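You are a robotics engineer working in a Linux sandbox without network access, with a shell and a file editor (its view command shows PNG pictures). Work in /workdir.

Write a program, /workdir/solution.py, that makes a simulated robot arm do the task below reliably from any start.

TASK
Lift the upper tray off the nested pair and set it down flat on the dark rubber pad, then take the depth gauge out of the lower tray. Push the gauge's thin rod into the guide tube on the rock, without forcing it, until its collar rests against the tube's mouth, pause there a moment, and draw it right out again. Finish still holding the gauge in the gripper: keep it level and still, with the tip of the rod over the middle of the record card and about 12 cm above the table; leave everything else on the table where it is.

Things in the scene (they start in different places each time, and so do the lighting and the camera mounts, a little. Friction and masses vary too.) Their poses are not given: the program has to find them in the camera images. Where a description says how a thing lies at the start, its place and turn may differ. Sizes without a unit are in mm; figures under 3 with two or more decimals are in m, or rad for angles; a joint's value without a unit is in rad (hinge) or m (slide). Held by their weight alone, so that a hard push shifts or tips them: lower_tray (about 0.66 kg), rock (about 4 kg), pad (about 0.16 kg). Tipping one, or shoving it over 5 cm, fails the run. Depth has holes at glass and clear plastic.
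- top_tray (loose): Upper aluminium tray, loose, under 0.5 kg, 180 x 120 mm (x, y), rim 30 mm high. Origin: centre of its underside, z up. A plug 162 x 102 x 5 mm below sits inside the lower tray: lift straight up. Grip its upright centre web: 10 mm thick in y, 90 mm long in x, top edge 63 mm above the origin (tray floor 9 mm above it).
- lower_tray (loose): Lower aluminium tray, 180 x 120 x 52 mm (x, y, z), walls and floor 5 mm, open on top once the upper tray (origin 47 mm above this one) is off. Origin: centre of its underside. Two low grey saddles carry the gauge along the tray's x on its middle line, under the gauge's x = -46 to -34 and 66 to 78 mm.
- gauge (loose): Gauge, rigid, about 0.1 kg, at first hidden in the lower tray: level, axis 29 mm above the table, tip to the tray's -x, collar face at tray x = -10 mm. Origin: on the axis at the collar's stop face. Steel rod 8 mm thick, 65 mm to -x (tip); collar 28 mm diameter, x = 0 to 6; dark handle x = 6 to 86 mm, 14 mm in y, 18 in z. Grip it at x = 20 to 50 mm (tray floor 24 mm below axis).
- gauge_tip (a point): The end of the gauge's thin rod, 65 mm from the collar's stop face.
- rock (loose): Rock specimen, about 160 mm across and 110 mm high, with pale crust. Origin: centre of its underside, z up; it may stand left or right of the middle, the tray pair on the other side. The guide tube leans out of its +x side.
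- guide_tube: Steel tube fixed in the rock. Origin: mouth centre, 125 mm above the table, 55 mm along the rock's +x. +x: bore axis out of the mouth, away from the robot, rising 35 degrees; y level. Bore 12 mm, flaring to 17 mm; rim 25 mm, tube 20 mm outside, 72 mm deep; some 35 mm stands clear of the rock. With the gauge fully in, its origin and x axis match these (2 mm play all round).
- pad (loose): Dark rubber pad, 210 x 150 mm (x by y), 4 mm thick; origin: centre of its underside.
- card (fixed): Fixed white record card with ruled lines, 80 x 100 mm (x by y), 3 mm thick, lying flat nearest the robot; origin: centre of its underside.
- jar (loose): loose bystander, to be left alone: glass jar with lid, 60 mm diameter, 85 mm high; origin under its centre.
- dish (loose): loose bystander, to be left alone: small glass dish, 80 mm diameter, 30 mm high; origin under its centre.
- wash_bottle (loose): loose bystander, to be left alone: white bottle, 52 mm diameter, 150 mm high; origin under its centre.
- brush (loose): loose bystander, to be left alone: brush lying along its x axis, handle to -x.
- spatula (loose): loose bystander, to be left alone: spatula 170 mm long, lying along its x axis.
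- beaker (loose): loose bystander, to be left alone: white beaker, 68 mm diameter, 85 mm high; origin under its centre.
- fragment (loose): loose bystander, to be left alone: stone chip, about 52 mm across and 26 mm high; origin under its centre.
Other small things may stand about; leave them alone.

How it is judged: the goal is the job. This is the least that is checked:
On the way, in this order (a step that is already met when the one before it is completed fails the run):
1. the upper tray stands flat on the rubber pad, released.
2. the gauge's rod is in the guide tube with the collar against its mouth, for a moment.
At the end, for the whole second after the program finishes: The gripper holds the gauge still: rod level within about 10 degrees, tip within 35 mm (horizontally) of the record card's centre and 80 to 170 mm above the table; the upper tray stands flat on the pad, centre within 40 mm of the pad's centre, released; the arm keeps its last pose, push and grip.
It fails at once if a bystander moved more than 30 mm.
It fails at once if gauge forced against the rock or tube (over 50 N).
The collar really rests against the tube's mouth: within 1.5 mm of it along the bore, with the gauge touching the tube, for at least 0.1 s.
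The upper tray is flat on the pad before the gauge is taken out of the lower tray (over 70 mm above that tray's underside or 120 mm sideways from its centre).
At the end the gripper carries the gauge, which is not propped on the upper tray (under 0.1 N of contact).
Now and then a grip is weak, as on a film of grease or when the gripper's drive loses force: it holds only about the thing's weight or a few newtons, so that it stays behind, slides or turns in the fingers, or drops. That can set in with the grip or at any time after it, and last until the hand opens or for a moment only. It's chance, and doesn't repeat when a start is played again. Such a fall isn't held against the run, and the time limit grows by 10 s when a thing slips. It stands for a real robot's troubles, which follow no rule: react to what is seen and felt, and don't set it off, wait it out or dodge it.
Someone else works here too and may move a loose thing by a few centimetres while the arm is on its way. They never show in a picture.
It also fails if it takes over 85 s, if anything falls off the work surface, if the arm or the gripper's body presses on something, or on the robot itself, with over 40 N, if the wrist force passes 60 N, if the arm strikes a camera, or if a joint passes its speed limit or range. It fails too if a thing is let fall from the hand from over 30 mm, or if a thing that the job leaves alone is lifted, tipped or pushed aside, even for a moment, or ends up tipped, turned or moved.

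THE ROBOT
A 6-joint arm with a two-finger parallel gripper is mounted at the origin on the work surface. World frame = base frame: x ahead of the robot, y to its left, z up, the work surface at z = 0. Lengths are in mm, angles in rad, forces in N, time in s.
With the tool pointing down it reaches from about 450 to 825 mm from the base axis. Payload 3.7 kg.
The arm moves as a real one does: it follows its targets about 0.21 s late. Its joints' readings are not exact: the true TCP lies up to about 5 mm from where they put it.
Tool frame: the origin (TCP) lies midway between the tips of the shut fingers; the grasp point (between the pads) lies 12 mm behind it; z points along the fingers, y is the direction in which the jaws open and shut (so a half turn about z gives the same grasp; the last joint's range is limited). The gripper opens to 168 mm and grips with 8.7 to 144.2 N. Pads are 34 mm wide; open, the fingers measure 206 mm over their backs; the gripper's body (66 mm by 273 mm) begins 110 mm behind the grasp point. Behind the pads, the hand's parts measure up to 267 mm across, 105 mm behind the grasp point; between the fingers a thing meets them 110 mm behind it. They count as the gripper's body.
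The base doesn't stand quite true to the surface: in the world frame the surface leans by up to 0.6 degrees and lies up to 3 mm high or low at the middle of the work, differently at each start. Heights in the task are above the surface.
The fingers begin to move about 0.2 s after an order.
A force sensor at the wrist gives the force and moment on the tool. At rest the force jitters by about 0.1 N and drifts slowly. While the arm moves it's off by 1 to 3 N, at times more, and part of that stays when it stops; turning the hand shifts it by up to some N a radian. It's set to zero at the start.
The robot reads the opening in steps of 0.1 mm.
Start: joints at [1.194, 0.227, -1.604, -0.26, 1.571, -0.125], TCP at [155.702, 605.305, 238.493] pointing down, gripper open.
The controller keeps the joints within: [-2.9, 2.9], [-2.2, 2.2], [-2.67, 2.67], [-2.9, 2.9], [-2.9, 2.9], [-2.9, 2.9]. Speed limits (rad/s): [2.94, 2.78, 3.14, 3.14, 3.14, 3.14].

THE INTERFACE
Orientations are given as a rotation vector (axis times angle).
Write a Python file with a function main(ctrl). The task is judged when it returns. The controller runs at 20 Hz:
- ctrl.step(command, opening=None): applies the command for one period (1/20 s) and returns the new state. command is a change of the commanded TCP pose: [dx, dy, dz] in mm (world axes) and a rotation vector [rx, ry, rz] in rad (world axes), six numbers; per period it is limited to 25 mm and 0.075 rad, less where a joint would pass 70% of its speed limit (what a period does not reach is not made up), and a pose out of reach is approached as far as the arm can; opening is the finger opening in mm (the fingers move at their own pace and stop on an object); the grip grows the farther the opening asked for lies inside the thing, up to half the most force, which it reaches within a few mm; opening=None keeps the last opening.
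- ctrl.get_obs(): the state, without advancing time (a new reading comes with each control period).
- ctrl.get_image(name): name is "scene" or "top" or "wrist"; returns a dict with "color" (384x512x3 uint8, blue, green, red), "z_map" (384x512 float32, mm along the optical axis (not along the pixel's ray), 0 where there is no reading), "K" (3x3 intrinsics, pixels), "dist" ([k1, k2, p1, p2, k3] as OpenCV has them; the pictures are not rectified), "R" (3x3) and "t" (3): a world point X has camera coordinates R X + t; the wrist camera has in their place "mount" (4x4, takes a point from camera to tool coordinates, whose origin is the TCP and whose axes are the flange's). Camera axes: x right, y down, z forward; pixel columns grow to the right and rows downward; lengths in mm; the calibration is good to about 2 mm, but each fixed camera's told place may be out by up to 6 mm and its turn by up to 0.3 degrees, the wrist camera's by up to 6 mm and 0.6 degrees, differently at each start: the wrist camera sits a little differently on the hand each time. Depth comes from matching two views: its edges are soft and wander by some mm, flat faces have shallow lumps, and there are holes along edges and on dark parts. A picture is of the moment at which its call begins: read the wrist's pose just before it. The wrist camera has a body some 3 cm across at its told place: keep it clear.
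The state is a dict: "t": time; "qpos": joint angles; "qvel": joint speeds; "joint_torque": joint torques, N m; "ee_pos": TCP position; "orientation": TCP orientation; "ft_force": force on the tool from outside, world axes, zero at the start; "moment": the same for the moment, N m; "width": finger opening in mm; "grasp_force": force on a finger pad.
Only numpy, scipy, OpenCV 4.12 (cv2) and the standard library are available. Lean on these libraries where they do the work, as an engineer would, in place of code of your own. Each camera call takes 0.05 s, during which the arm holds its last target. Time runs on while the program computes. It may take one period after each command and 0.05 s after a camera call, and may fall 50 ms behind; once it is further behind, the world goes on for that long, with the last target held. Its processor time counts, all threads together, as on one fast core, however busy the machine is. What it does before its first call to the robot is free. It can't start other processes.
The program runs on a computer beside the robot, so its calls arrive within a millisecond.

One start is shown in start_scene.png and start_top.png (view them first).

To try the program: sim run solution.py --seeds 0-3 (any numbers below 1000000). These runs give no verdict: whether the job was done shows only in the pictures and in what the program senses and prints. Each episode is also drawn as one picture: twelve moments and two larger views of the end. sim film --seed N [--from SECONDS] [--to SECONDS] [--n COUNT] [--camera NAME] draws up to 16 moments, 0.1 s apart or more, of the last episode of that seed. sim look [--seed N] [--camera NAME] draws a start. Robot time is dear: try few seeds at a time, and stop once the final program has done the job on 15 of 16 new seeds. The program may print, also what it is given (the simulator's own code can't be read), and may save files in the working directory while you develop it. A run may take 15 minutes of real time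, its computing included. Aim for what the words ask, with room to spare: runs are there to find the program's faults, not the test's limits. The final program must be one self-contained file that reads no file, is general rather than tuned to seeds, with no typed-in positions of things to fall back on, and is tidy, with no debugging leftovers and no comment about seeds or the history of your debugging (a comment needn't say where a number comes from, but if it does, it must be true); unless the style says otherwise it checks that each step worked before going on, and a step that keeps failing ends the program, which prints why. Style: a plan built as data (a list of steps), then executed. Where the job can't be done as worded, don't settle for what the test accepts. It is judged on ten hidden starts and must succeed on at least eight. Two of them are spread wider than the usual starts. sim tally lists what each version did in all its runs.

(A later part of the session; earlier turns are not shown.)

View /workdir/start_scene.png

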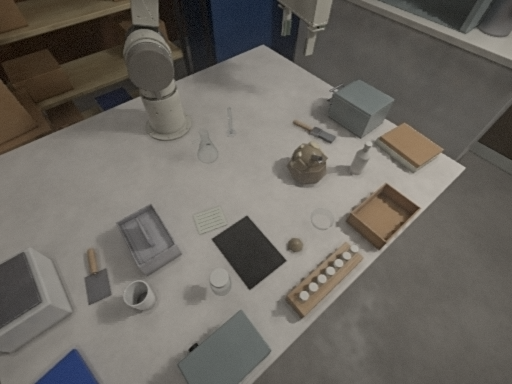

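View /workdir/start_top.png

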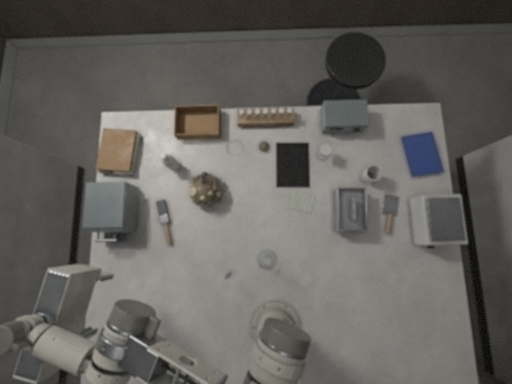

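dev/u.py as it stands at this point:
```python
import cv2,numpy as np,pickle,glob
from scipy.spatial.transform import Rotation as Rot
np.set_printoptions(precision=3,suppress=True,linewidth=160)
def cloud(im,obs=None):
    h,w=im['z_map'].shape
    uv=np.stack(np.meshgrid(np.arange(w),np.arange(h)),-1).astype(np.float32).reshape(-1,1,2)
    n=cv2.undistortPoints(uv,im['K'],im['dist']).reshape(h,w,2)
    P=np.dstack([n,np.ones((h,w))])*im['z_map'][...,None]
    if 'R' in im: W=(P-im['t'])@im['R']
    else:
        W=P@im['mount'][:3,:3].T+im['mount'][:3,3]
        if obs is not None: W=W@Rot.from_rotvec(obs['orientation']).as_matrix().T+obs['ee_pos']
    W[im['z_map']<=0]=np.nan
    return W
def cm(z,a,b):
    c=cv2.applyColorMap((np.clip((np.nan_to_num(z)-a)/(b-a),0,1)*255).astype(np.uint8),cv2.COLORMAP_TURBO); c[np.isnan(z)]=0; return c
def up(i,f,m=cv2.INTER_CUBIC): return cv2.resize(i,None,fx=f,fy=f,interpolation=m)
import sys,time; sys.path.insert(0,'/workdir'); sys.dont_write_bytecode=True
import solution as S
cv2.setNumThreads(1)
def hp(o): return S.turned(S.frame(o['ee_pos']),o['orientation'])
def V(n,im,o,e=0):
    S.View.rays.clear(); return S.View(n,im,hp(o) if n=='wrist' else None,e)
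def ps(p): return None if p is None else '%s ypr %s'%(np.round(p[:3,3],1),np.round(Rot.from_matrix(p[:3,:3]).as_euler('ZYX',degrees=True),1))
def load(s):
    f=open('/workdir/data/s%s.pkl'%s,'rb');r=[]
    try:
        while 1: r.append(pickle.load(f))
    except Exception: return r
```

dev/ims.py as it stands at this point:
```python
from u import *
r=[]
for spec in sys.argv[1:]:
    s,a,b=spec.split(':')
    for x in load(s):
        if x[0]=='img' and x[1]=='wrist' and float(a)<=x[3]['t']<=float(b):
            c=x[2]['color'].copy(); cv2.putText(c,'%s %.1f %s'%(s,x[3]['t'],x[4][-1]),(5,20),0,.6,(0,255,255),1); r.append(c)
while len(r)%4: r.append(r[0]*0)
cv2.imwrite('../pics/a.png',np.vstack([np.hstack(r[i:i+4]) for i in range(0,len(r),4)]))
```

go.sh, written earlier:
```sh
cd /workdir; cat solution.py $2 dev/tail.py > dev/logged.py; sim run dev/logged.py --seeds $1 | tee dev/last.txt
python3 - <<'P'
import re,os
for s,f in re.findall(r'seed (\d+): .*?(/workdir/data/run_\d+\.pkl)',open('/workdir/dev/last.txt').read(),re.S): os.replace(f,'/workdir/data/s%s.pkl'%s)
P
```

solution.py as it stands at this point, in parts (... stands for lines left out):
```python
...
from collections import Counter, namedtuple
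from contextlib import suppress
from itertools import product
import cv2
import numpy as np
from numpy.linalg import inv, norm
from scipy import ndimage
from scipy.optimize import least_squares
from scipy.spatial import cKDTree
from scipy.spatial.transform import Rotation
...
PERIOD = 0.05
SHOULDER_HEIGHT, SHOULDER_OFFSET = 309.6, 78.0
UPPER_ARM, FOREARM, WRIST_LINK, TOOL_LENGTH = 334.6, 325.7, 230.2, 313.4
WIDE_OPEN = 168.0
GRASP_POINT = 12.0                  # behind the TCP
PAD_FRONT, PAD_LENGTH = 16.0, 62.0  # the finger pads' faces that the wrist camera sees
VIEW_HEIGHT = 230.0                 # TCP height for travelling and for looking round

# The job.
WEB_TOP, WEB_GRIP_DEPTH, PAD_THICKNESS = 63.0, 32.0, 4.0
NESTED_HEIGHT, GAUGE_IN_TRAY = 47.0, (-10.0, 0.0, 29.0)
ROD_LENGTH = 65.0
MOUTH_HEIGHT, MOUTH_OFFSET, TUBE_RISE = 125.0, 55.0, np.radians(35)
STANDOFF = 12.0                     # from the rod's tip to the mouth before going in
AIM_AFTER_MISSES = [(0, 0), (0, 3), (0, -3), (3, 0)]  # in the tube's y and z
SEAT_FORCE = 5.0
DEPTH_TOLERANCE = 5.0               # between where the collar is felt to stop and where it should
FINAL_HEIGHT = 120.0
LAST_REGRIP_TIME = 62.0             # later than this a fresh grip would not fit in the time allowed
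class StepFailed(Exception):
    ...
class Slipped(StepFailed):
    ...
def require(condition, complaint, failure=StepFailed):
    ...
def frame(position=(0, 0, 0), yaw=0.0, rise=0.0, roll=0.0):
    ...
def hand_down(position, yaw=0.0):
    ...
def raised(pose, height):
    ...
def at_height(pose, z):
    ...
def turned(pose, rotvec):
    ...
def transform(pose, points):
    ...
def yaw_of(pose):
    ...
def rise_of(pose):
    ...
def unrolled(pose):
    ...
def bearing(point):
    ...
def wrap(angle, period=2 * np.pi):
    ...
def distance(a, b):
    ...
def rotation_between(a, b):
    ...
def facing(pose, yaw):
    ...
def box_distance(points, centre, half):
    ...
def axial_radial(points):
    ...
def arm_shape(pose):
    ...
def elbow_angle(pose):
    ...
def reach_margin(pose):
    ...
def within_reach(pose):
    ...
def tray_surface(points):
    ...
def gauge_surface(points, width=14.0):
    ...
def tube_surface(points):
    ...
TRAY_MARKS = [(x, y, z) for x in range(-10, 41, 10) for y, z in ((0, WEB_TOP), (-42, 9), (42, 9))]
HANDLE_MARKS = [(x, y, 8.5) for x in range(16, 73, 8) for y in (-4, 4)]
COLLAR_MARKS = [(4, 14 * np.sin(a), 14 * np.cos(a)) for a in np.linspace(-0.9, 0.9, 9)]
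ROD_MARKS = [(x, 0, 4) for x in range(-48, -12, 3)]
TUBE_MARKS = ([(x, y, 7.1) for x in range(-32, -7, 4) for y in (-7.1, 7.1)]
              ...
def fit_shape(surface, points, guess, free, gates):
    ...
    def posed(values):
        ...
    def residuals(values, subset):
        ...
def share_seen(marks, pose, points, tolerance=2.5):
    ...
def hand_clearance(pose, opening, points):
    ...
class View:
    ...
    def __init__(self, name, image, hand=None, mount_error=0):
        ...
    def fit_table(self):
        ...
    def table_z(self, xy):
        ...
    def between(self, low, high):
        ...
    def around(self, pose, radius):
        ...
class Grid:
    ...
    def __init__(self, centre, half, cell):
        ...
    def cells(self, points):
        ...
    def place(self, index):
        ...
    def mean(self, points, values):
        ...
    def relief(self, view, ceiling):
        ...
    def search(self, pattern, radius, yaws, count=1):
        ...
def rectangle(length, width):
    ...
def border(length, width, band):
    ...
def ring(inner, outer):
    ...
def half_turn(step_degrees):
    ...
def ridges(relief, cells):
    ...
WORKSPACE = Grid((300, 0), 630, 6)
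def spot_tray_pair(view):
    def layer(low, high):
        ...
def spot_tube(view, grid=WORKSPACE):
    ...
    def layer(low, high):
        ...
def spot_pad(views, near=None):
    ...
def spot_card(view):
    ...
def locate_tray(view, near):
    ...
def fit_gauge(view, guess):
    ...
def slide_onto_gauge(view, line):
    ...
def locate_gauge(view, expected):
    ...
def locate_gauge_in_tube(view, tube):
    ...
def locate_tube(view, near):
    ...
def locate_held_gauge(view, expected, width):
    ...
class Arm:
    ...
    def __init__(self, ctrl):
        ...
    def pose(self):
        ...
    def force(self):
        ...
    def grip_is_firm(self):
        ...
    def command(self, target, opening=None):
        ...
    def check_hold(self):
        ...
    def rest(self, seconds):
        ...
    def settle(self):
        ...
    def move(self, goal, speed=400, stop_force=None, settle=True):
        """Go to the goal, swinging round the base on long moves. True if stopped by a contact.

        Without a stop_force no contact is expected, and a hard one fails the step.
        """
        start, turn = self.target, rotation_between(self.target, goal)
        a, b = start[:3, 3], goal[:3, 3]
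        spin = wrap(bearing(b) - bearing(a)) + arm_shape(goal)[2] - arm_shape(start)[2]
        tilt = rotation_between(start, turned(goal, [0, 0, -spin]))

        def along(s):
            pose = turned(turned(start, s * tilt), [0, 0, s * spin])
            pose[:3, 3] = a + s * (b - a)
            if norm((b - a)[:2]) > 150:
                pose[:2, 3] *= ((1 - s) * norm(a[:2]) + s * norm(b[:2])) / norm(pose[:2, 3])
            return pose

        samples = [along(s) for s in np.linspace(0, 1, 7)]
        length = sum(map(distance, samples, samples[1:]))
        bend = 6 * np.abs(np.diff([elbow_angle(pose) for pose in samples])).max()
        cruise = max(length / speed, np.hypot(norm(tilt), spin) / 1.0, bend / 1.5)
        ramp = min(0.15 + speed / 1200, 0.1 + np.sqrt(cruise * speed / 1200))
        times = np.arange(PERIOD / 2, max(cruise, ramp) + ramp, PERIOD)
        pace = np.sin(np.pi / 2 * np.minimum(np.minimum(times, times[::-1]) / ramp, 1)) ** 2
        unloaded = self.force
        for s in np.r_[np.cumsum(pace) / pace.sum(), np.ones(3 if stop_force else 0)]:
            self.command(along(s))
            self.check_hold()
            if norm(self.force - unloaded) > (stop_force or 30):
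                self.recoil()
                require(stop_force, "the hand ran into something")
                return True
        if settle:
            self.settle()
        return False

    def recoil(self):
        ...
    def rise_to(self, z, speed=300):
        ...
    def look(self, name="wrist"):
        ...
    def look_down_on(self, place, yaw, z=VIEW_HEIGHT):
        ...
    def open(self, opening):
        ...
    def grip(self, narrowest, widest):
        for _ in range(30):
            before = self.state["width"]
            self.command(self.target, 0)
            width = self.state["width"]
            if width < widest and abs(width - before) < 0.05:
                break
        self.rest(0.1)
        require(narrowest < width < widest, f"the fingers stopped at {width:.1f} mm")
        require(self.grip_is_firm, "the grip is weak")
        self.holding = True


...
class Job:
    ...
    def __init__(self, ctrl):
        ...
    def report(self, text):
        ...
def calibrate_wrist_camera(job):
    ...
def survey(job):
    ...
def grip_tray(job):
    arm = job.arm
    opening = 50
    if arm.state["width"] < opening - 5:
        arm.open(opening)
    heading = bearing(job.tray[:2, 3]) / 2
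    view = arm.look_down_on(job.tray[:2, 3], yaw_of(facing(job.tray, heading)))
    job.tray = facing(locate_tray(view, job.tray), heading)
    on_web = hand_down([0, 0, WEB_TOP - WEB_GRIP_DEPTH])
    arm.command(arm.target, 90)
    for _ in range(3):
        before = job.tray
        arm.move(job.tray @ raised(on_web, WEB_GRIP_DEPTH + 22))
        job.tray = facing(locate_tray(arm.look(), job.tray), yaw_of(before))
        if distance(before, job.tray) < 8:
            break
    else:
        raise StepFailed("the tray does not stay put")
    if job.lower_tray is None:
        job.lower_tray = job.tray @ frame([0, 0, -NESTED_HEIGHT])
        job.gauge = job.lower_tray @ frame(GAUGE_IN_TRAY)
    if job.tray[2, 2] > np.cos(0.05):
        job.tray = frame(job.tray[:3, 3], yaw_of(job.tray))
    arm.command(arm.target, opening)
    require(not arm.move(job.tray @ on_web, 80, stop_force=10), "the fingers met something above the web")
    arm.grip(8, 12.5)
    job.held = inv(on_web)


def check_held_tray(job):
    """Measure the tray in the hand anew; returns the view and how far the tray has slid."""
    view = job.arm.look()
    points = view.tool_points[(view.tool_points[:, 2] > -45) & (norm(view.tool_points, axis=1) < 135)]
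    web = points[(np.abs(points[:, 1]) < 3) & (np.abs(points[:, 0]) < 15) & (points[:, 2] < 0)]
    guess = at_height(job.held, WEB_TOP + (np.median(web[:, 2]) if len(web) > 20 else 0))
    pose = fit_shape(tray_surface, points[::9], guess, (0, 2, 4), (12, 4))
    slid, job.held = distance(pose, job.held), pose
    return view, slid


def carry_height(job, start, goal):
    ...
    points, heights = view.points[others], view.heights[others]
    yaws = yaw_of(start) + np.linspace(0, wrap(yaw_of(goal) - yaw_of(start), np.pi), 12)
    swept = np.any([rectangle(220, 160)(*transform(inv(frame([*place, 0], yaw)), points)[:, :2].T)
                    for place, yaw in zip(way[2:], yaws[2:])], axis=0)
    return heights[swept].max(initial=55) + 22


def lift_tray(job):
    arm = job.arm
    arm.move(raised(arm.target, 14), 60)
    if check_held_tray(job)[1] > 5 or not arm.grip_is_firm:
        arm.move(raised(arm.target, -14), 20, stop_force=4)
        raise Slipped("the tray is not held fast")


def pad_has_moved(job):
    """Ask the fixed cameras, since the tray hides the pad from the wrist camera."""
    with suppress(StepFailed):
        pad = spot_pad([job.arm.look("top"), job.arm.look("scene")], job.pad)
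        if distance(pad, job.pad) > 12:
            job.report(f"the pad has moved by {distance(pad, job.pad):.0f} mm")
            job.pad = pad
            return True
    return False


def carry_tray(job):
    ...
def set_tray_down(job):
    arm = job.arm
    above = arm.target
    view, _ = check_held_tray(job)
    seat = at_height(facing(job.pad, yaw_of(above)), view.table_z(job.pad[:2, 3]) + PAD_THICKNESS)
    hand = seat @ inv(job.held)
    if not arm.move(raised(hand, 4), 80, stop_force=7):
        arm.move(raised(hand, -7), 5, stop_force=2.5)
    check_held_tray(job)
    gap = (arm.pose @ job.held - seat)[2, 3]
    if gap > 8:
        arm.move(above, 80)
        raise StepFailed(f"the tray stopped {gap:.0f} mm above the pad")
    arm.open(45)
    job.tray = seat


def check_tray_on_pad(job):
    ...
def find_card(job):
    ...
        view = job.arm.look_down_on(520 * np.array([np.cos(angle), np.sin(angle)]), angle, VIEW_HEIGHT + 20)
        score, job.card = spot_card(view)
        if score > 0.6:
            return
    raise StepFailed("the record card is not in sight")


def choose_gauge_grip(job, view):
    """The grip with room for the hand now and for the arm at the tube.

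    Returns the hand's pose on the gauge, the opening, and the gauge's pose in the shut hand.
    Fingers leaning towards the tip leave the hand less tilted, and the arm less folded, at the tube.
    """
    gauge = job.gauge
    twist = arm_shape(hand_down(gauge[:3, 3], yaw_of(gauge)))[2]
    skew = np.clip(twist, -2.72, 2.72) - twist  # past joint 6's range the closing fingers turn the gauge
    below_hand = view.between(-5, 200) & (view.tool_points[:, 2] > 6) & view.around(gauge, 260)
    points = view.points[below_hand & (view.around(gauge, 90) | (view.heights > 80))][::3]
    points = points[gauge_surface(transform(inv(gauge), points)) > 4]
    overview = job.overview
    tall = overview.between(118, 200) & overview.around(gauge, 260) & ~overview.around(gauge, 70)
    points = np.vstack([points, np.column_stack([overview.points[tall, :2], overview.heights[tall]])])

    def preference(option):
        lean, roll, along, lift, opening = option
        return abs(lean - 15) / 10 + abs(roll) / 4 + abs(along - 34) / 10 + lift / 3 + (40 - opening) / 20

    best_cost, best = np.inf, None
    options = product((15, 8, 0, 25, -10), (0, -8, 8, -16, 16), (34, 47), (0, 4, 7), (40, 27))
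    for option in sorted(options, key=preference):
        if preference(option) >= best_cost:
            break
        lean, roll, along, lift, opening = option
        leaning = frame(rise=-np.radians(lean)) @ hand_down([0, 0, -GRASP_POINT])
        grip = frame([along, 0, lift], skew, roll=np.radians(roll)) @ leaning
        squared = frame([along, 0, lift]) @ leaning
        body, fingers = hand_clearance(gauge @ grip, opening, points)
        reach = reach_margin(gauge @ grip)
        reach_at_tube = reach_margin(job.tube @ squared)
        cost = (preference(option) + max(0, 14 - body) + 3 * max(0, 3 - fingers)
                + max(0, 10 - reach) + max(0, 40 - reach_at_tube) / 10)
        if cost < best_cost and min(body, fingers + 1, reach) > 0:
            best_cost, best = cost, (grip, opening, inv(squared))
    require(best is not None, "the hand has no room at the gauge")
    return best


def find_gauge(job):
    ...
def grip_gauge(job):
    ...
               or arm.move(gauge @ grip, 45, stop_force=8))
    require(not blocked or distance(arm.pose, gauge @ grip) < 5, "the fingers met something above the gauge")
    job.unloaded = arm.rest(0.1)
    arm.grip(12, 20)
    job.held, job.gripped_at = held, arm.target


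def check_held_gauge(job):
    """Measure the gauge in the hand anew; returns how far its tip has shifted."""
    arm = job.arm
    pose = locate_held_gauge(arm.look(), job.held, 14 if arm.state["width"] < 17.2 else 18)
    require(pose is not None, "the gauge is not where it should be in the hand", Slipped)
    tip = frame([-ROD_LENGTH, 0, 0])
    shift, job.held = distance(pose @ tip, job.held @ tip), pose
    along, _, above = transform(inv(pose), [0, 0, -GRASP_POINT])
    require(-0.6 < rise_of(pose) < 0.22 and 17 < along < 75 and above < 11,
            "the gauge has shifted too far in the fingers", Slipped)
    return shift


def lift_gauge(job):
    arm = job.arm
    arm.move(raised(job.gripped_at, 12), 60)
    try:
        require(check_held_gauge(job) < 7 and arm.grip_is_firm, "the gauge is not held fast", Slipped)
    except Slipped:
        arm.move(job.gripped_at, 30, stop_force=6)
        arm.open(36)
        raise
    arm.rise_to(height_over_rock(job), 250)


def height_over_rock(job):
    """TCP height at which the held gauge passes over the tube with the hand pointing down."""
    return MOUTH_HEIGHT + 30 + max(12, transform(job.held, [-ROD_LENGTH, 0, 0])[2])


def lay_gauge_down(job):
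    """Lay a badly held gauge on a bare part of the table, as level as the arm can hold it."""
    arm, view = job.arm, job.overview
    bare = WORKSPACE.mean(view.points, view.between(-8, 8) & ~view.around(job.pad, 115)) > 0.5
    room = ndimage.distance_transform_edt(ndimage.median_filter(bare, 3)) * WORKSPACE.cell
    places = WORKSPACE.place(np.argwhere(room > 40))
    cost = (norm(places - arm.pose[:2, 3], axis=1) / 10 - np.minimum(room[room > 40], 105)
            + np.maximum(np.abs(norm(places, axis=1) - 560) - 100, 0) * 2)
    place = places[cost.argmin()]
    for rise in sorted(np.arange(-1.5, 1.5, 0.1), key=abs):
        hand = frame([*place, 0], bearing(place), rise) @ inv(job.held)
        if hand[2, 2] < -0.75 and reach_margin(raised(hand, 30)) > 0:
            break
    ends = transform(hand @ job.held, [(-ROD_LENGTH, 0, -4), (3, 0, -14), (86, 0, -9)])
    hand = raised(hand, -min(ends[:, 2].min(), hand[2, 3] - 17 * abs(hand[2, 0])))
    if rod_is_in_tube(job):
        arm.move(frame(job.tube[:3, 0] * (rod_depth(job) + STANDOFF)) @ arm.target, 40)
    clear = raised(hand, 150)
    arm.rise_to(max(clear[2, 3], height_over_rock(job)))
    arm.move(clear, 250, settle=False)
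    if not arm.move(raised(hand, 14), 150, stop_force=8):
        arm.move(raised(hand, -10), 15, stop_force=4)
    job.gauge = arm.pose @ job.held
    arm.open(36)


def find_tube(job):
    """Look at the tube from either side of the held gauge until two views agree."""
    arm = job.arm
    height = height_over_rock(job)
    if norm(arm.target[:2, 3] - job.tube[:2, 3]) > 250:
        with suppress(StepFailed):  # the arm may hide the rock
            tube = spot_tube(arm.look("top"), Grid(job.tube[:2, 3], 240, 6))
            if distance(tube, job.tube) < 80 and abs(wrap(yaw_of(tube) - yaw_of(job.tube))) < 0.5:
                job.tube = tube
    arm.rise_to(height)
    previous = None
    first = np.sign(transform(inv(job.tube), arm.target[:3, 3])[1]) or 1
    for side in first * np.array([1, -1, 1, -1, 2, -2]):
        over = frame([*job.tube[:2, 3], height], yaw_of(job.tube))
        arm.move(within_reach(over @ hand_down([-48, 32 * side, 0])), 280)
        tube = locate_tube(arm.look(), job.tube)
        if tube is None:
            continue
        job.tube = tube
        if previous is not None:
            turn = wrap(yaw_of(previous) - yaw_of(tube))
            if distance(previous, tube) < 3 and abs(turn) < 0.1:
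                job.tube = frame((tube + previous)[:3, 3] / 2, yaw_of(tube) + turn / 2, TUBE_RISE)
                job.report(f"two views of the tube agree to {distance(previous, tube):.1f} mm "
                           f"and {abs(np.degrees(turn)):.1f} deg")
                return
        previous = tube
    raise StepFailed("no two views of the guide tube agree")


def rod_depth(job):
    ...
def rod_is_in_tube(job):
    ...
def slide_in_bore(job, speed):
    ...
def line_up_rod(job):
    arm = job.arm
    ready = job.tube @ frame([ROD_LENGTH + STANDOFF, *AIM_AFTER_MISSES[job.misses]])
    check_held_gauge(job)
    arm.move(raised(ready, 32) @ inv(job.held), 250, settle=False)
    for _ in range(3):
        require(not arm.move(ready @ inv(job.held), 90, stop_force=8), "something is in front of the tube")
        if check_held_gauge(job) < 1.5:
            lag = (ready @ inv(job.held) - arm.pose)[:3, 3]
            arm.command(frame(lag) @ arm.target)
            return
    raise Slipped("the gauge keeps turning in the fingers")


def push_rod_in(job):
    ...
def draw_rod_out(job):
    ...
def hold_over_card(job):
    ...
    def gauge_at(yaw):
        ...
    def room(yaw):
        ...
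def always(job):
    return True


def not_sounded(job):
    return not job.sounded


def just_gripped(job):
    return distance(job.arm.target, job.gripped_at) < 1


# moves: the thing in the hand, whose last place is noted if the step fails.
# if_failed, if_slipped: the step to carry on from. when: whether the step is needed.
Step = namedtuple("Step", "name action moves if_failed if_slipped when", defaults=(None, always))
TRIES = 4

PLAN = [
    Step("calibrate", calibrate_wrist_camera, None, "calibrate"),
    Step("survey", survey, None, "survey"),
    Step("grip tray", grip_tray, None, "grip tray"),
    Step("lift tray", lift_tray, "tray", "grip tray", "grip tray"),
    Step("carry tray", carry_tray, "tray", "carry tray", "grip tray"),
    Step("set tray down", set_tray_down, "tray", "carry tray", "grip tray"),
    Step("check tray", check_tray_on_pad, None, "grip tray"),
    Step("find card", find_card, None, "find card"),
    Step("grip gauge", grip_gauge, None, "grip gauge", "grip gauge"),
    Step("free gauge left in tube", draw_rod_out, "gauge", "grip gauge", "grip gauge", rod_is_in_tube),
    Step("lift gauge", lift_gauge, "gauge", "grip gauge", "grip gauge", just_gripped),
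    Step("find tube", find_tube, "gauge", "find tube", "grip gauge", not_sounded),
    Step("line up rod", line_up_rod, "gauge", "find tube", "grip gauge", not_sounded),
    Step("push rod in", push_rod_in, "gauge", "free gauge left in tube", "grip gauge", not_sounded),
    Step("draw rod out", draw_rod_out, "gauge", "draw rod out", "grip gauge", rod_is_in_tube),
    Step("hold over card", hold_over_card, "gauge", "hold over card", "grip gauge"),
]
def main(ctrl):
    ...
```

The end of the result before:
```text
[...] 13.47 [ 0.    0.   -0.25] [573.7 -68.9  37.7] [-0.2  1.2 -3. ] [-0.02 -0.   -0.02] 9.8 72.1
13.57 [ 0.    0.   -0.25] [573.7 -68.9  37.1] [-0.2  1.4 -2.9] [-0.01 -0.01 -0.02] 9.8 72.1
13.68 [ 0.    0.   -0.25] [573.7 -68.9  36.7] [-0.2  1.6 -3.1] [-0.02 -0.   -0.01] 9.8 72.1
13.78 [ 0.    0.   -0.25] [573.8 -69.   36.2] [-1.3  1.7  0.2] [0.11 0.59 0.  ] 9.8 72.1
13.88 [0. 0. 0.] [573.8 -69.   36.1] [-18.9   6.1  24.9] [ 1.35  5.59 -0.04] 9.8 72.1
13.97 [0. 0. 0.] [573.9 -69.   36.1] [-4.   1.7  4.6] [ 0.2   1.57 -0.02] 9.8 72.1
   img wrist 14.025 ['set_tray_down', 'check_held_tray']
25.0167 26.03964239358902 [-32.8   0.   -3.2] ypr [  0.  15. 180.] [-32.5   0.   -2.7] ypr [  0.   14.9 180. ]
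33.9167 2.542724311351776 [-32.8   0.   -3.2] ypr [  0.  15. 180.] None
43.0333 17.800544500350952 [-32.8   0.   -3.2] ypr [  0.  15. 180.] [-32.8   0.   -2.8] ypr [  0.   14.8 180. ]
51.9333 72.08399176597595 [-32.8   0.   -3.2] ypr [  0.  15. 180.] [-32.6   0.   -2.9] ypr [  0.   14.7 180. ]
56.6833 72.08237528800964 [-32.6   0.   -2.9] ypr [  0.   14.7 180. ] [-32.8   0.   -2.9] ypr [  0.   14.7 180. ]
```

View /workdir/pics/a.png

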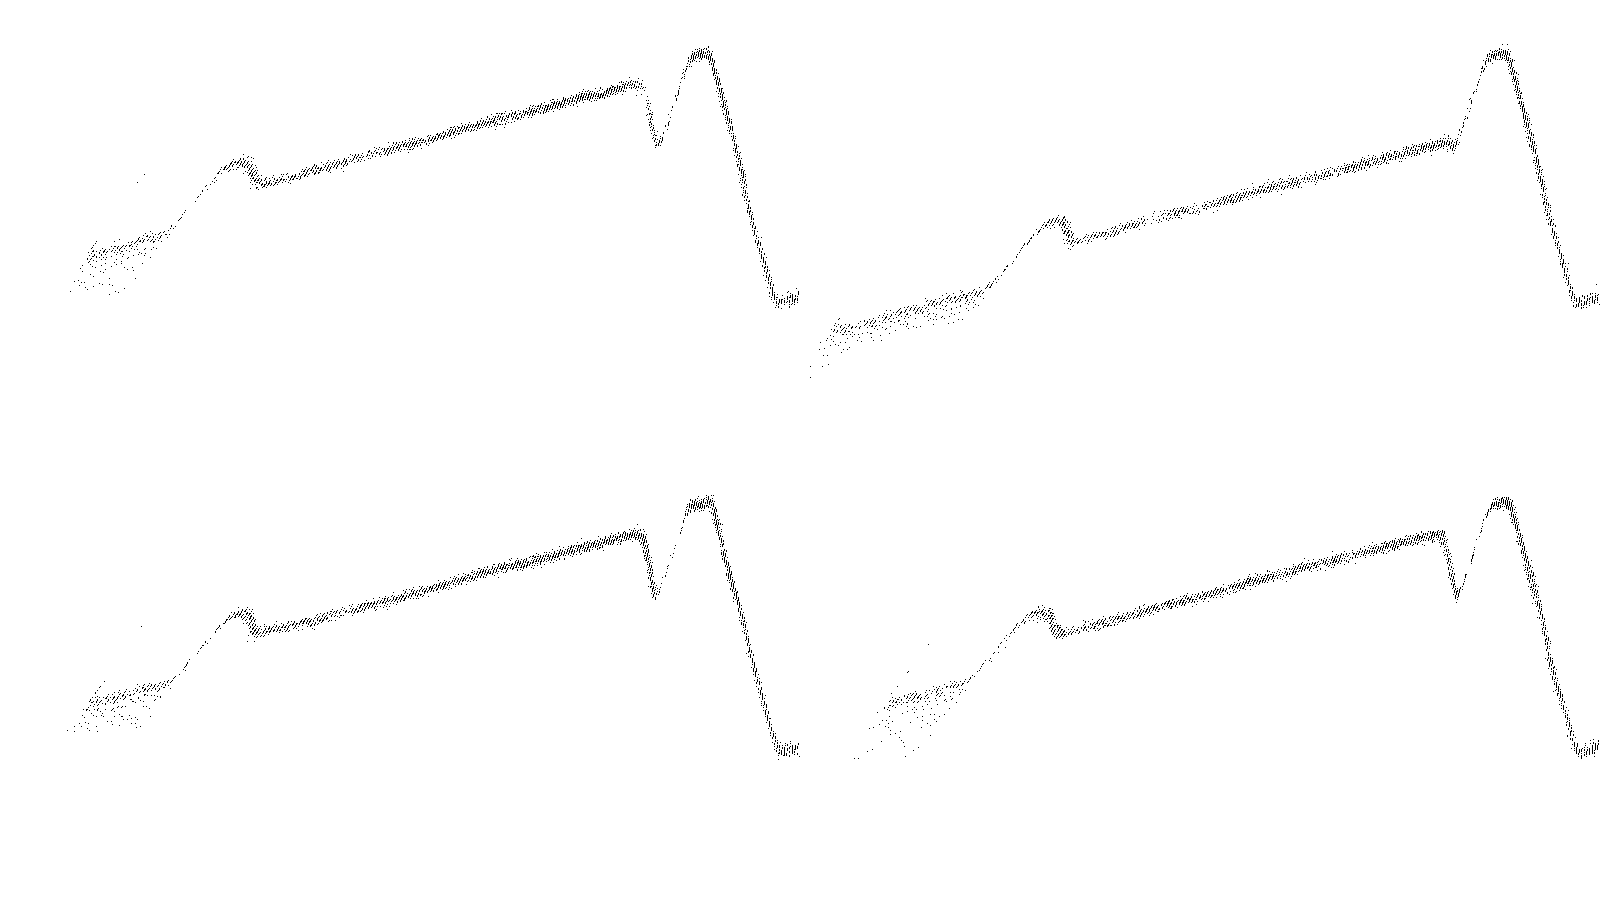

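```bash
cd /workdir; python3 - <<'E'
s=open('solution.py').read()
def rep(a,b):
    global s
    assert s.count(a)==1,(s.count(a),a); s=s.replace(a,b)
def block(a,b,new):
    global s
    i=s.index(a); j=s.index(b,i); s=s[:i]+new+s[j:]
rep("ROD_LENGTH = 65.0\n","WEB_WIDTHS, HANDLE_WIDTHS = (8.0, 12.5), (12.0, 23.5)  # finger openings that mean a good grip\nROD_LENGTH = 65.0\n")
rep('''        require(self.grip_is_firm, "the grip is weak")
''','')
rep("arm.grip(8, 12.5)","arm.grip(*WEB_WIDTHS)")
rep("spin) / 1.0,","spin) / 1.25,")
block("def lift_tray(job)","def pad_has_moved",'''def trial_lift(job, check_held, widths):
    """Lift a little. If the thing does not follow or the grip is weak, put it back and grip afresh."""
    arm = job.arm
    gripped_at, held = arm.target, job.held
    for attempt in range(4):
        if attempt:
            job.report("the grip did not hold, closing again")
            arm.grip(*widths)
        arm.move(raised(gripped_at, 13), 60)
        with suppress(Slipped):
            if check_held(job) < 7 and arm.grip_is_firm:
                return
        arm.move(raised(gripped_at, 1), 30, stop_force=5)
        arm.open(widths[1] + 16)
        job.held = held
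    raise Slipped("the grip does not hold")


def lift_tray(job):
    trial_lift(job, check_held_tray, WEB_WIDTHS)


''')
rep("returns the view and how far the tray has slid","returns how far it has slid")
rep("    return view, slid\n","    return slid\n")
rep('''    view, _ = check_held_tray(job)
    seat = at_height(facing(job.pad, yaw_of(above)), view.table_z(''','''    check_held_tray(job)
    seat = at_height(facing(job.pad, yaw_of(above)), arm.look().table_z(''')
rep("raised(hand, -7), 5,","raised(hand, -6), 3,")
block("def choose_gauge_grip","def check_held_gauge",'''def tall_things(job):
    view = job.overview
    tall = view.between(100, 200)
    return np.column_stack([view.points[tall, :2], view.heights[tall]])


def choose_gauge_grip(job, view):
    """The grip with room for the hand now and for the arm at the tube.

    Returns the hand's pose on the gauge, the opening, and the gauge's pose in the shut hand.
    Fingers leaning towards the tip leave the hand less tilted, and the arm less folded, at the tube.
    A back-to-front grip is a last resort, good only for moving the gauge to a better place.
    """
    gauge = job.gauge
    handle = gauge @ frame([46, 0, 0])
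    below_hand = view.between(-5, 200) & (view.tool_points[:, 2] > 6) & view.around(handle, 230)
    close = view.around(handle, 65)
    points = np.vstack([view.points[below_hand & close][::3],
                        view.points[below_hand & ~close & (view.heights > 80)][::9]])
    points = points[gauge_surface(transform(inv(gauge), points)) > 4]
    tall = tall_things(job)
    away = norm(tall[:, :2] - gauge[:2, 3], axis=1)
    points = np.vstack([points, tall[(away > 70) & (away < 260)]])

    def preference(option):
        reverse, lean, roll, along, lift, opening = option
        return (10 * reverse + abs(lean - 15) / 10 + abs(roll) / 4 + abs(along - 34) / 10
                + lift / 3 + (40 - opening) / 20)

    best_cost, best = np.inf, None
    options = product((0, 1), (15, 8, 0, 25, -10), (0, -8, 8, -16, 16), (34, 47, 62), (0, 4, 7), (40, 27))
    for option in sorted(options, key=preference):
        if preference(option) >= best_cost:
            break
        reverse, lean, roll, along, lift, opening = option
        centre = frame([along, 0, lift], np.pi * reverse)
        leaning = frame(rise=-np.radians(lean)) @ hand_down([0, 0, -GRASP_POINT])
        grip = centre @ frame(roll=np.radians(roll)) @ leaning
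        reach = reach_margin(gauge @ grip)
        if reach < 0:
            continue
        body, fingers = hand_clearance(gauge @ grip, opening, points)
        cost = preference(option) + max(0, 14 - body) + 3 * max(0, 3 - fingers) + max(0, 10 - reach)
        if not reverse:
            cost += max(0, 40 - reach_margin(job.tube @ centre @ leaning)) / 10
        if cost < best_cost and body > 4 and fingers > 1:
            best_cost, best = cost, (grip, opening, inv(centre @ leaning))
    require(best is not None, "the hand has no room at the gauge")
    return best


def find_gauge(job):
    """Look where the gauge should be, then round about. Returns the view and how to measure it again."""
    arm, last = job.arm, job.gauge
    by_tube = norm(last[:2, 3] - job.tube[:2, 3]) < 130
    methods = [lambda view: locate_gauge(view, job.gauge)]
    if by_tube:
        methods.insert(0, lambda view: locate_gauge_in_tube(view, job.tube))
    yaw = yaw_of(last) if abs(wrap(yaw_of(last) - bearing(last[:2, 3]))) < 2 else yaw_of(last) + np.pi
    for shift in ((0, 0), (140, 0), (0, 160), (-140, 0), (0, -160)):
        view = arm.look_down_on(last[:2, 3] + shift, yaw, VIEW_HEIGHT + 30 * by_tube)
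        for method in methods:
            gauge = method(view)
            if gauge is not None:
                job.gauge = gauge
                if norm(gauge[:2, 3] - view.hand[:2, 3]) > 90:
                    view = arm.look_down_on(gauge[:2, 3], yaw)
                return view, method
    raise StepFailed("the gauge is not in sight")


def grip_gauge(job):
    arm = job.arm
    if arm.state["width"] < 25:
        arm.open(30)
    view, locate = find_gauge(job)
    for _ in range(3):
        before = job.gauge
        grip, opening, held = choose_gauge_grip(job, view)
        hover = job.gauge @ grip @ frame([0, 0, -65])
        arm.command(arm.target, 70 if opening > 30 else opening)
        if norm(hover[:2, 3] - arm.target[:2, 3]) > 70 or norm(rotation_between(hover, arm.target)) > 0.5:
            arm.move(at_height(hover, max(hover[2, 3], arm.target[2, 3] - 50)), settle=False)
        arm.move(hover, 300)
        close_view = arm.look()
        arm.command(arm.target, opening)
        gauge = locate(close_view)
        require(gauge is not None, "lost sight of the gauge")
        job.gauge = gauge
        if distance(before, gauge) < 6:
            break
        view = close_view
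    else:
        raise StepFailed("the gauge does not stay put")
    arm.open(opening)
    blocked = (arm.move(gauge @ grip @ frame([0, 0, -28]), 120, stop_force=8, settle=False)
               or arm.move(gauge @ grip, 28, stop_force=6))
    require(not blocked or distance(arm.pose, gauge @ grip) < 5, "the fingers met something above the gauge")
    job.unloaded = arm.rest(0.1)
    arm.grip(*HANDLE_WIDTHS)
    job.held, job.gripped_at = held, arm.target


''')
block("def lift_gauge(job)","def height_over_rock",'''def lift_gauge(job):
    require(job.held[0, 0] > 0, "the gauge could only be taken back to front")
    trial_lift(job, check_held_gauge, HANDLE_WIDTHS)
    job.arm.rise_to(height_over_rock(job), 250)


''')
block("def lay_gauge_down(job)","def find_tube",'''def choose_resting_place(job):
    """Hand pose that holds the gauge, as level as it can, just on a bare part of the table (z = 0)."""
    view, here = job.overview, job.arm.pose
    bare = WORKSPACE.mean(view.points, view.between(-8, 8)) > 0.5
    places = WORKSPACE.place(np.argwhere(np.ones_like(bare)))
    on_pad = rectangle(210, 150)(*((places - job.pad[:2, 3]) @ job.pad[:2, :2]).T).reshape(bare.shape)
    room = ndimage.distance_transform_edt(ndimage.median_filter(bare, 3) & ~on_pad).ravel() * WORKSPACE.cell
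    places = places[(room > 50) & (np.abs(norm(places, axis=1) - 600) < 90) & (places[:, 0] > 450)][::7]
    turns = (0, 0.6, -0.6) if job.held[0, 0] > -0.5 else (1.4, -1.4, 0.8, -0.8)
    tall = tall_things(job)
    for place, turn in product(sorted(places, key=lambda p: norm(p - here[:2, 3])), turns):
        gauge = frame([*place, 0], bearing(place) + turn)
        if room[WORKSPACE.cells(transform(gauge, np.outer([-65, -30, 40, 86], [1, 0, 0])))[0]].min() < 32:
            continue
        for rise in sorted(np.arange(-15, 16) / 10, key=abs):
            hand = gauge @ frame(rise=rise) @ inv(job.held)
            ends = transform(hand @ job.held, [(-ROD_LENGTH, 0, -4), (3, 0, -14), (86, 0, -9)])
            hand = raised(hand, -min(ends[:, 2].min(), hand[2, 3] - 17 * abs(hand[2, 0])))
            if hand[2, 2] < -0.75 and reach_margin(hand) > 10:
                if hand_clearance(hand, 0, tall)[0] > 20:
                    return hand
                break
    raise StepFailed("there is no bare place to lay the gauge")


def lay_gauge_down(job):
    """Lay a badly held gauge down so that it can be gripped afresh."""
    arm = job.arm
    if rod_is_in_tube(job):
        arm.move(frame(job.tube[:3, 0] * (rod_depth(job) + STANDOFF)) @ arm.target, 40)
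    hand = choose_resting_place(job)
    clear = max(hand[2, 3] + 150, height_over_rock(job))
    arm.rise_to(clear, 200)
    arm.move(at_height(hand, clear), 280)
    hand = raised(hand, arm.look().table_z(hand[:2, 3]))
    if not arm.move(raised(hand, 18), 150, stop_force=8, settle=False):
        arm.move(raised(hand, 3), 25, stop_force=4)
    arm.open(36)
    job.gauge = arm.pose @ job.held


''')
rep("def just_gripped(job)",'''def held_in_the_air(job):
    """A gauge with its rod well inside the tube can be let go where it is."""
    return job.arm.holding and not (rod_is_in_tube(job) and rod_depth(job) > 25)


def just_gripped(job)''')
block('    Step("grip gauge"',"]\n\n\ndef main",'''    Step("lay gauge down", lay_gauge_down, "gauge", "lay gauge down", "grip gauge", held_in_the_air),
    Step("grip gauge", grip_gauge, None, "grip gauge"),
    Step("back out of tube", draw_rod_out, "gauge", "lay gauge down", "lay gauge down", rod_is_in_tube),
    Step("lift gauge", lift_gauge, "gauge", "lay gauge down", "lay gauge down", just_gripped),
    Step("find tube", find_tube, "gauge", "find tube", "lay gauge down", not_sounded),
    Step("line up rod", line_up_rod, "gauge", "find tube", "lay gauge down", not_sounded),
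    Step("push rod in", push_rod_in, "gauge", "back out of tube", "lay gauge down", not_sounded),
    Step("draw rod out", draw_rod_out, "gauge", "draw rod out", "lay gauge down", rod_is_in_tube),
    Step("hold over card", hold_over_card, "gauge", "hold over card", "lay gauge down"),
''')
rep("AIM_AFTER_MISSES[job.misses]","AIM_AFTER_MISSES[job.misses % len(AIM_AFTER_MISSES)]")
rep("    ready = job.tube @ frame([ROD_LENGTH + STANDOFF, *AIM_AFTER_MISSES[job.misses % len(AIM_AFTER_MISSES)]])","    aim = AIM_AFTER_MISSES[job.misses % len(AIM_AFTER_MISSES)]\n    ready = job.tube @ frame([ROD_LENGTH + STANDOFF, *aim])")
open('solution.py','w').write(s)
E
cd dev; python3 - <<'E'
from u import *
import types
for s in (0,1,3,4,5,6,7,8,10,15,23,100,101,102,103,104,105,106,107):
    L=load(s); k=[r for r in L if r[0]=='rep' and r[1]=='done: find tube'][0][3]
    j=types.SimpleNamespace(**k); j.overview=V('top',[r for r in L if r[0]=='img' and r[1]=='top'][0][2],None); j.arm=types.SimpleNamespace(pose=j.tube); o=[]
    for h in (j.held,np.linalg.inv(S.frame([34,0,4],np.pi)@S.hand_down([0,0,-12]))):
        j.held=h;t=time.process_time()
        try: o.append(ps(S.choose_resting_place(j))+' %.2f'%(time.process_time()-t))
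        except S.StepFailed as e: o.append(str(e))
    print(s,*o)
E
cd ..; bash dev/go.sh 7,8 dev/i2.py | grep -v "data/run\|tray"
```

```text
0 [648.7 -92.2   4.4] ypr [ 24.8  15.  180. ] 0.06 [648.4 -84.9   6. ] ypr [-143.8    0.  -180. ] 0.05
1 [636.4 297.8   4.4] ypr [ 25.1  14.9 180. ] 0.05 [586.5 230.2   6. ] ypr [157.8   0.  180. ] 0.08
3 [517.8 379.2   4.4] ypr [ 69.1  15.1 180. ] 0.05 [518.8 384.5   6. ] ypr [ -99.8    0.  -180. ] 0.07
4 [ 556.4 -380.3    4.3] ypr [-34.4  14.8 180. ] 0.08 [ 513.4 -366.4    6. ] ypr [100.9   0.  180. ] 0.08
5 [531.7 387.    7.9] ypr [ 36.   15.8 180. ] 0.05 [439.5 328.2   6. ] ypr [ -66.5    0.  -180. ] 0.13
6 [ 605.8 -323.8    4.4] ypr [-61.1  14.9 180. ] 0.05 [ 611.2 -269.7    6. ] ypr [-126.5    0.   180. ] 0.05
7 [598.8 354.3   4.4] ypr [ 30.6  14.9 180. ] 0.06 [580.6 341.4   6. ] ypr [ -72.2    0.  -180. ] 0.11
8 [ 625.  -285.8    4.3] ypr [-24.6  14.7 180. ] 0.06 [ 658.  -235.1    6. ] ypr [-155.8    0.   180. ] 0.10
10 [ 582.1 -303.3    7. ] ypr [ -59.8   24.3 -180. ] 0.06 [ 576.1 -341.8    6. ] ypr [ 105.6    0.  -180. ] 0.05
15 [ 534.9 -415.4    4.3] ypr [-70.8  14.7 180. ] 0.06 [ 571.9 -325.9    6. ] ypr [-132.4    0.  -180. ] 0.14
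23 [ 545.1 -332.1    2.4] ypr [ -64.1    7.9 -180. ] 0.05 [ 539.5 -335.9    6. ] ypr [104.5   0.  180. ] 0.06
100 [ 667.6 -247.6    4.3] ypr [-20.3  14.7 180. ] 0.05 [671.7  66.    6. ] ypr [141.8  -0.  180. ] 0.09
101 [601.4 218.5   4.4] ypr [-12.9  14.9 180. ] 0.13 [655.6 195.3   6. ] ypr [ 119.2    0.  -180. ] 0.10
102 [ 531.3 -402.4    3. ] ypr [-69.8 -10.1 180. ] 0.07 [ 494.6 -372.5    6. ] ypr [  99.4    0.  -180. ] 0.05
103 [524.8 417.9   4.4] ypr [ 38.5  14.9 180. ] 0.06 [463.3 378.7   6. ] ypr [ -97.2    0.  -180. ] 0.06
104 [ 641.  -194.7    4.4] ypr [-49.8  14.9 180. ] 0.05 [ 629.8 -146.4    6. ] ypr [-115.8    0.   180. ] 0.06
105 [ 603.7 -268.2    4.3] ypr [  8.9  14.8 180. ] 0.09 [ 616.7 -254.6    6. ] ypr [-158.7    0.  -180. ] 0.05
106 [564.1 107.    7.1] ypr [ 43.5  24.7 180. ] 0.06 [562.   91.6   6. ] ypr [112.4   0.  180. ] 0.05
107 [ 593.3 -183.1    4.3] ypr [-49.9  14.7 180. ] 0.05 [ 610.  -268.4    6. ] ypr [112.5   0.  180. ] 0.06
seed 7: ran (46.62 s, 7.07 s of it while the program computed)
  peaks (forces smoothed over 0.04 s; joint_speed as a share of its limit): {'wrist_N': 4.52, 'joint_speed': 0.48}
  printed:
      0.0 s  wrist camera is off by [-1.  -2.3 -4.9] mm
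      0.0 s  done: calibrate
      0.3 s  done: survey
     19.8 s  done: find card
     27.0 s  done: grip gauge
     28.7 s  done: lift gauge
     33.3 s  two views of the tube agree to 0.7 mm and 0.5 deg
     33.3 s  done: find tube
    INJECT ('line_up_rod', 2, 8) 33.425
     34.1 s  FAILED: line up rod: the fingers have lost their load
     37.9 s  FAILED: grip gauge: the hand has no room at the gauge
     39.8 s  FAILED: grip gauge: the hand has no room at the gauge
     41.8 s  FAILED: grip gauge: the hand has no room at the gauge
     43.8 s  FAILED: grip gauge: the hand has no room at the gauge
     43.8 s  giving up: 'grip gauge' failed 4 times
seed 8: ran (68.3 s, 2.65 s of it while the program computed)
  peaks (forces smoothed over 0.04 s; joint_speed as a share of its limit): {'wrist_N': 14.59, 'joint_speed': 0.45}; upsets: ['pad was moved 16 mm at 9.1 s']
  printed:
      0.0 s  wrist camera is off by [-2.  -2.8 -5.2] mm
      0.0 s  done: calibrate
      0.3 s  done: survey
     10.2 s  the pad has moved by 15 mm
     18.9 s  done: find card
     25.6 s  done: grip gauge
     27.4 s  done: lift gauge
     31.1 s  two views of the tube agree to 1.3 mm and 0.5 deg
     31.1 s  done: find tube
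    INJECT ('line_up_rod', 2, 8) 31.225
     31.9 s  FAILED: line up rod: the fingers have lost their load
     35.5 s  FAILED: grip gauge: the hand has no room at the gauge
     45.4 s  done: grip gauge
     47.1 s  done: lift gauge
     51.0 s  two views of the tube agree to 1.4 mm and 3.3 deg
     51.0 s  done: find tube
     53.2 s  done: line up rod
     60.2 s  collar rests on the mouth with 7.6 N, rod 63.2 mm in, peak force 7.8 N
     60.2 s  done: push rod in
     62.9 s  done: draw rod out
     67.0 s  tip is 0.2 mm from the card's centre, 121 mm up, rod -0.1 deg off level
     67.0 s  done: hold over card
seed 7 drawn, picture: /workdir/pics/film_26_7.png
seed 8 drawn, picture: /workdir/pics/film_26_8.png
2 run
```

```bash
cd /workdir/dev; python3 ims.py 7:34:40 8:32:47; cat > c.py <<'E'
from u import *
import types
for s,t0 in ((7,34),(8,32)):
    L=load(s); e=[r for r in L if r[0]=='rep'][1][4]
    for i,r in enumerate(L):
        if r[0]=='img' and r[1]=='wrist': last=r
        if r[0]=='rep' and 'no room' in r[1]:
            j=types.SimpleNamespace(**r[3]); j.overview=V('top',[r for r in L if r[0]=='img' and r[1]=='top'][0][2],None); v=V('wrist',last[2],last[3],e)
            R=[];h=S.hand_clearance
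            def hc(*a): R.append(h(*a)); return R[-1]
            S.hand_clearance=hc
            try: g=S.choose_gauge_grip(j,v); print('->',ps(g[0]),g[1])
            except S.StepFailed: pass
            S.hand_clearance=h; R=np.array(R).reshape(-1,2); print(s,ps(j.gauge),len(R),R.max(0,initial=-99),R[R[:,1]>1,0].max(initial=-99),R[R[:,0]>4,1].max(initial=-99))
E
python3 c.py
```

View /workdir/pics/a.png

```text
7 [599.6 497.8  19.5] ypr [-166.3    3.6    0. ] 834 [26.772  1.953] -10.841047798878208 0.426143748780774
7 [600.1 497.   20.3] ypr [-166.5    3.2    0. ] 828 [27.431  1.964] -9.72818181183304 0.5120125117382344
7 [599.8 497.1  20.3] ypr [-166.5    3.4    0. ] 828 [27.854  2.673] -9.022334989297264 0.4866510540276543
7 [599.9 496.9  20.2] ypr [-167.     3.2    0. ] 846 [27.901  2.07 ] -9.548896593006361 0.8668229600932165
8 [ 643.7 -358.    14.4] ypr [-159.8    5.7    0. ] 900 [46.308 -0.971] -99.0 -0.9707832268455121
```

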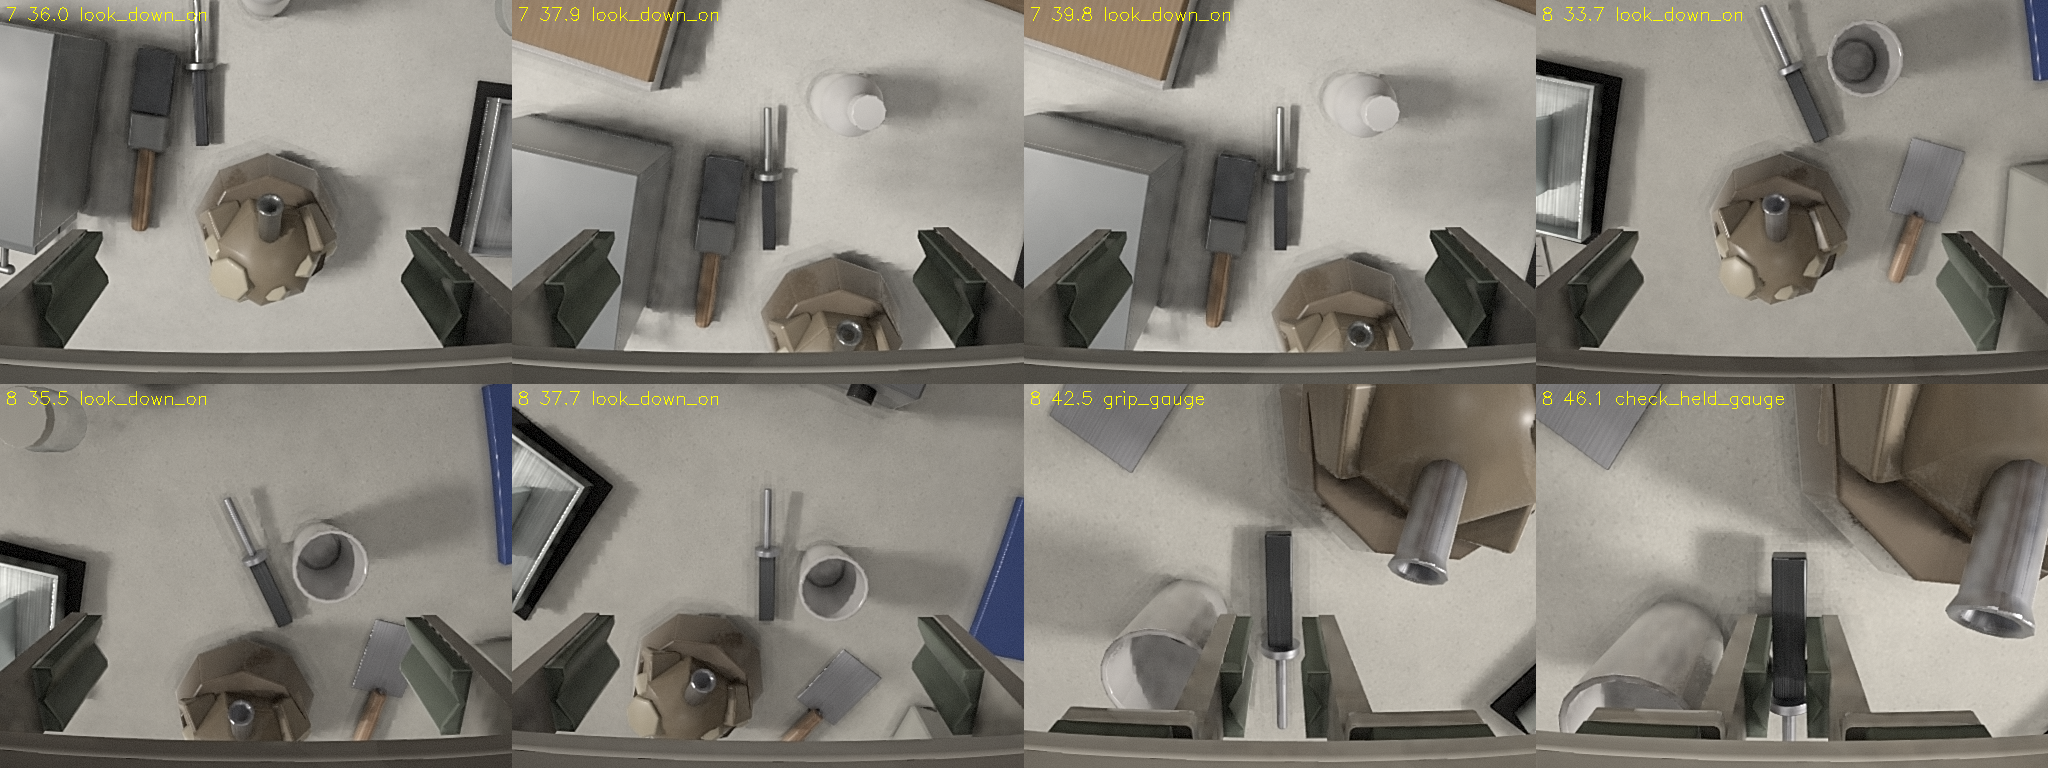

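```bash
cd /workdir; python3 - <<'E'
s=open('solution.py').read()
def rep(a,b):
    global s
    assert s.count(a)==1,(s.count(a),a); s=s.replace(a,b)
rep('''    points = points[gauge_surface(transform(inv(gauge), points)) > 4]
''','''    points = points[gauge_surface(transform(inv(gauge), points)) > 11]  # the gauge and its soft edges
    table = view.table_z(points[:, :2])
    points[:, 2] = np.where(points[:, 2] < table + 3, table, points[:, 2])
''')
open('solution.py','w').write(s)
E
cd dev; python3 c.py; cd ..; bash dev/go.sh 7,9 dev/i2.py | grep -v "data/run\|done.*tray"
```

```text
7 [599.6 497.8  19.5] ypr [-166.3    3.6    0. ] 834 [26.772  2.363] -10.077980356820618 0.768505863716598
7 [600.1 497.   20.3] ypr [-166.5    3.2    0. ] 828 [27.431  2.069] -9.72818181183304 0.8859654544421005
-> [47.  -1.7 -4.9] ypr [  0.   0. 172.] 27
7 [599.8 497.1  20.3] ypr [-166.5    3.4    0. ] 744 [27.854  2.766] 8.542367004695354 1.2612279045412087
-> [47.  -1.7 -4.9] ypr [  0.   0. 172.] 27
7 [599.9 496.9  20.2] ypr [-167.     3.2    0. ] 785 [27.901  2.114] 7.744215319646776 1.3715680689981935
8 [ 643.7 -358.    14.4] ypr [-159.8    5.7    0. ] 900 [46.308 -0.265] -99.0 -0.2650617670871753
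seed 7: ran (69.28 s, 4.28 s of it while the program computed)
  peaks (forces smoothed over 0.04 s; joint_speed as a share of its limit): {'wrist_N': 21.25, 'joint_speed': 0.48}
  printed:
      0.0 s  wrist camera is off by [-1.  -2.3 -4.9] mm
      0.0 s  done: calibrate
      0.3 s  done: survey
     18.1 s  tray is 3.8 mm off the pad's centre, 0.0 mm above it, tilted 0.6 deg
     19.9 s  done: find card
     27.0 s  done: grip gauge
     28.7 s  done: lift gauge
     33.3 s  two views of the tube agree to 0.5 mm and 0.0 deg
     33.3 s  done: find tube
    INJECT ('line_up_rod', 2, 8) 33.4333
     34.1 s  FAILED: line up rod: the fingers have lost their load
     36.0 s  FAILED: grip gauge: the hand has no room at the gauge
     46.7 s  done: grip gauge
     48.3 s  done: lift gauge
     51.7 s  two views of the tube agree to 0.6 mm and 1.1 deg
     51.7 s  done: find tube
     53.8 s  done: line up rod
     60.8 s  collar rests on the mouth with 7.6 N, rod 62.9 mm in, peak force 7.9 N
     60.8 s  done: push rod in
     63.5 s  done: draw rod out
     67.9 s  tip is 0.3 mm from the card's centre, 120 mm up, rod -0.1 deg off level
     67.9 s  done: hold over card
seed 9: ran (68.2 s, 1.75 s of it while the program computed)
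  peaks (forces smoothed over 0.04 s; joint_speed as a share of its limit): {'wrist_N': 31.41, 'joint_speed': 0.51}; upsets: ['pad was moved 22 mm at 10.3 s']
  printed:
      0.0 s  wrist camera is off by [-0.   1.6 -5.3] mm
      0.0 s  done: calibrate
      0.3 s  done: survey
     11.6 s  the pad has moved by 26 mm
     18.8 s  tray is 7.1 mm off the pad's centre, -0.1 mm above it, tilted 0.3 deg
     20.7 s  done: find card
     27.3 s  done: grip gauge
     29.0 s  done: lift gauge
     32.7 s  two views of the tube agree to 0.6 mm and 1.1 deg
     32.7 s  done: find tube
    INJECT ('line_up_rod', 2, 8) 32.8333
     33.5 s  FAILED: line up rod: the fingers have lost their load
     45.5 s  done: grip gauge
     47.4 s  done: lift gauge
     51.2 s  two views of the tube agree to 0.4 mm and 0.9 deg
     51.2 s  done: find tube
     53.4 s  done: line up rod
     60.6 s  collar rests on the mouth with 7.5 N, rod 63.6 mm in, peak force 8.2 N
     60.6 s  done: push rod in
     63.4 s  done: draw rod out
     66.8 s  tip is 1.4 mm from the card's centre, 120 mm up, rod -0.1 deg off level
     66.8 s  done: hold over card
seed 7 drawn, picture: /workdir/pics/film_28_7.png
seed 9 drawn, picture: /workdir/pics/film_28_9.png
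2 run
```

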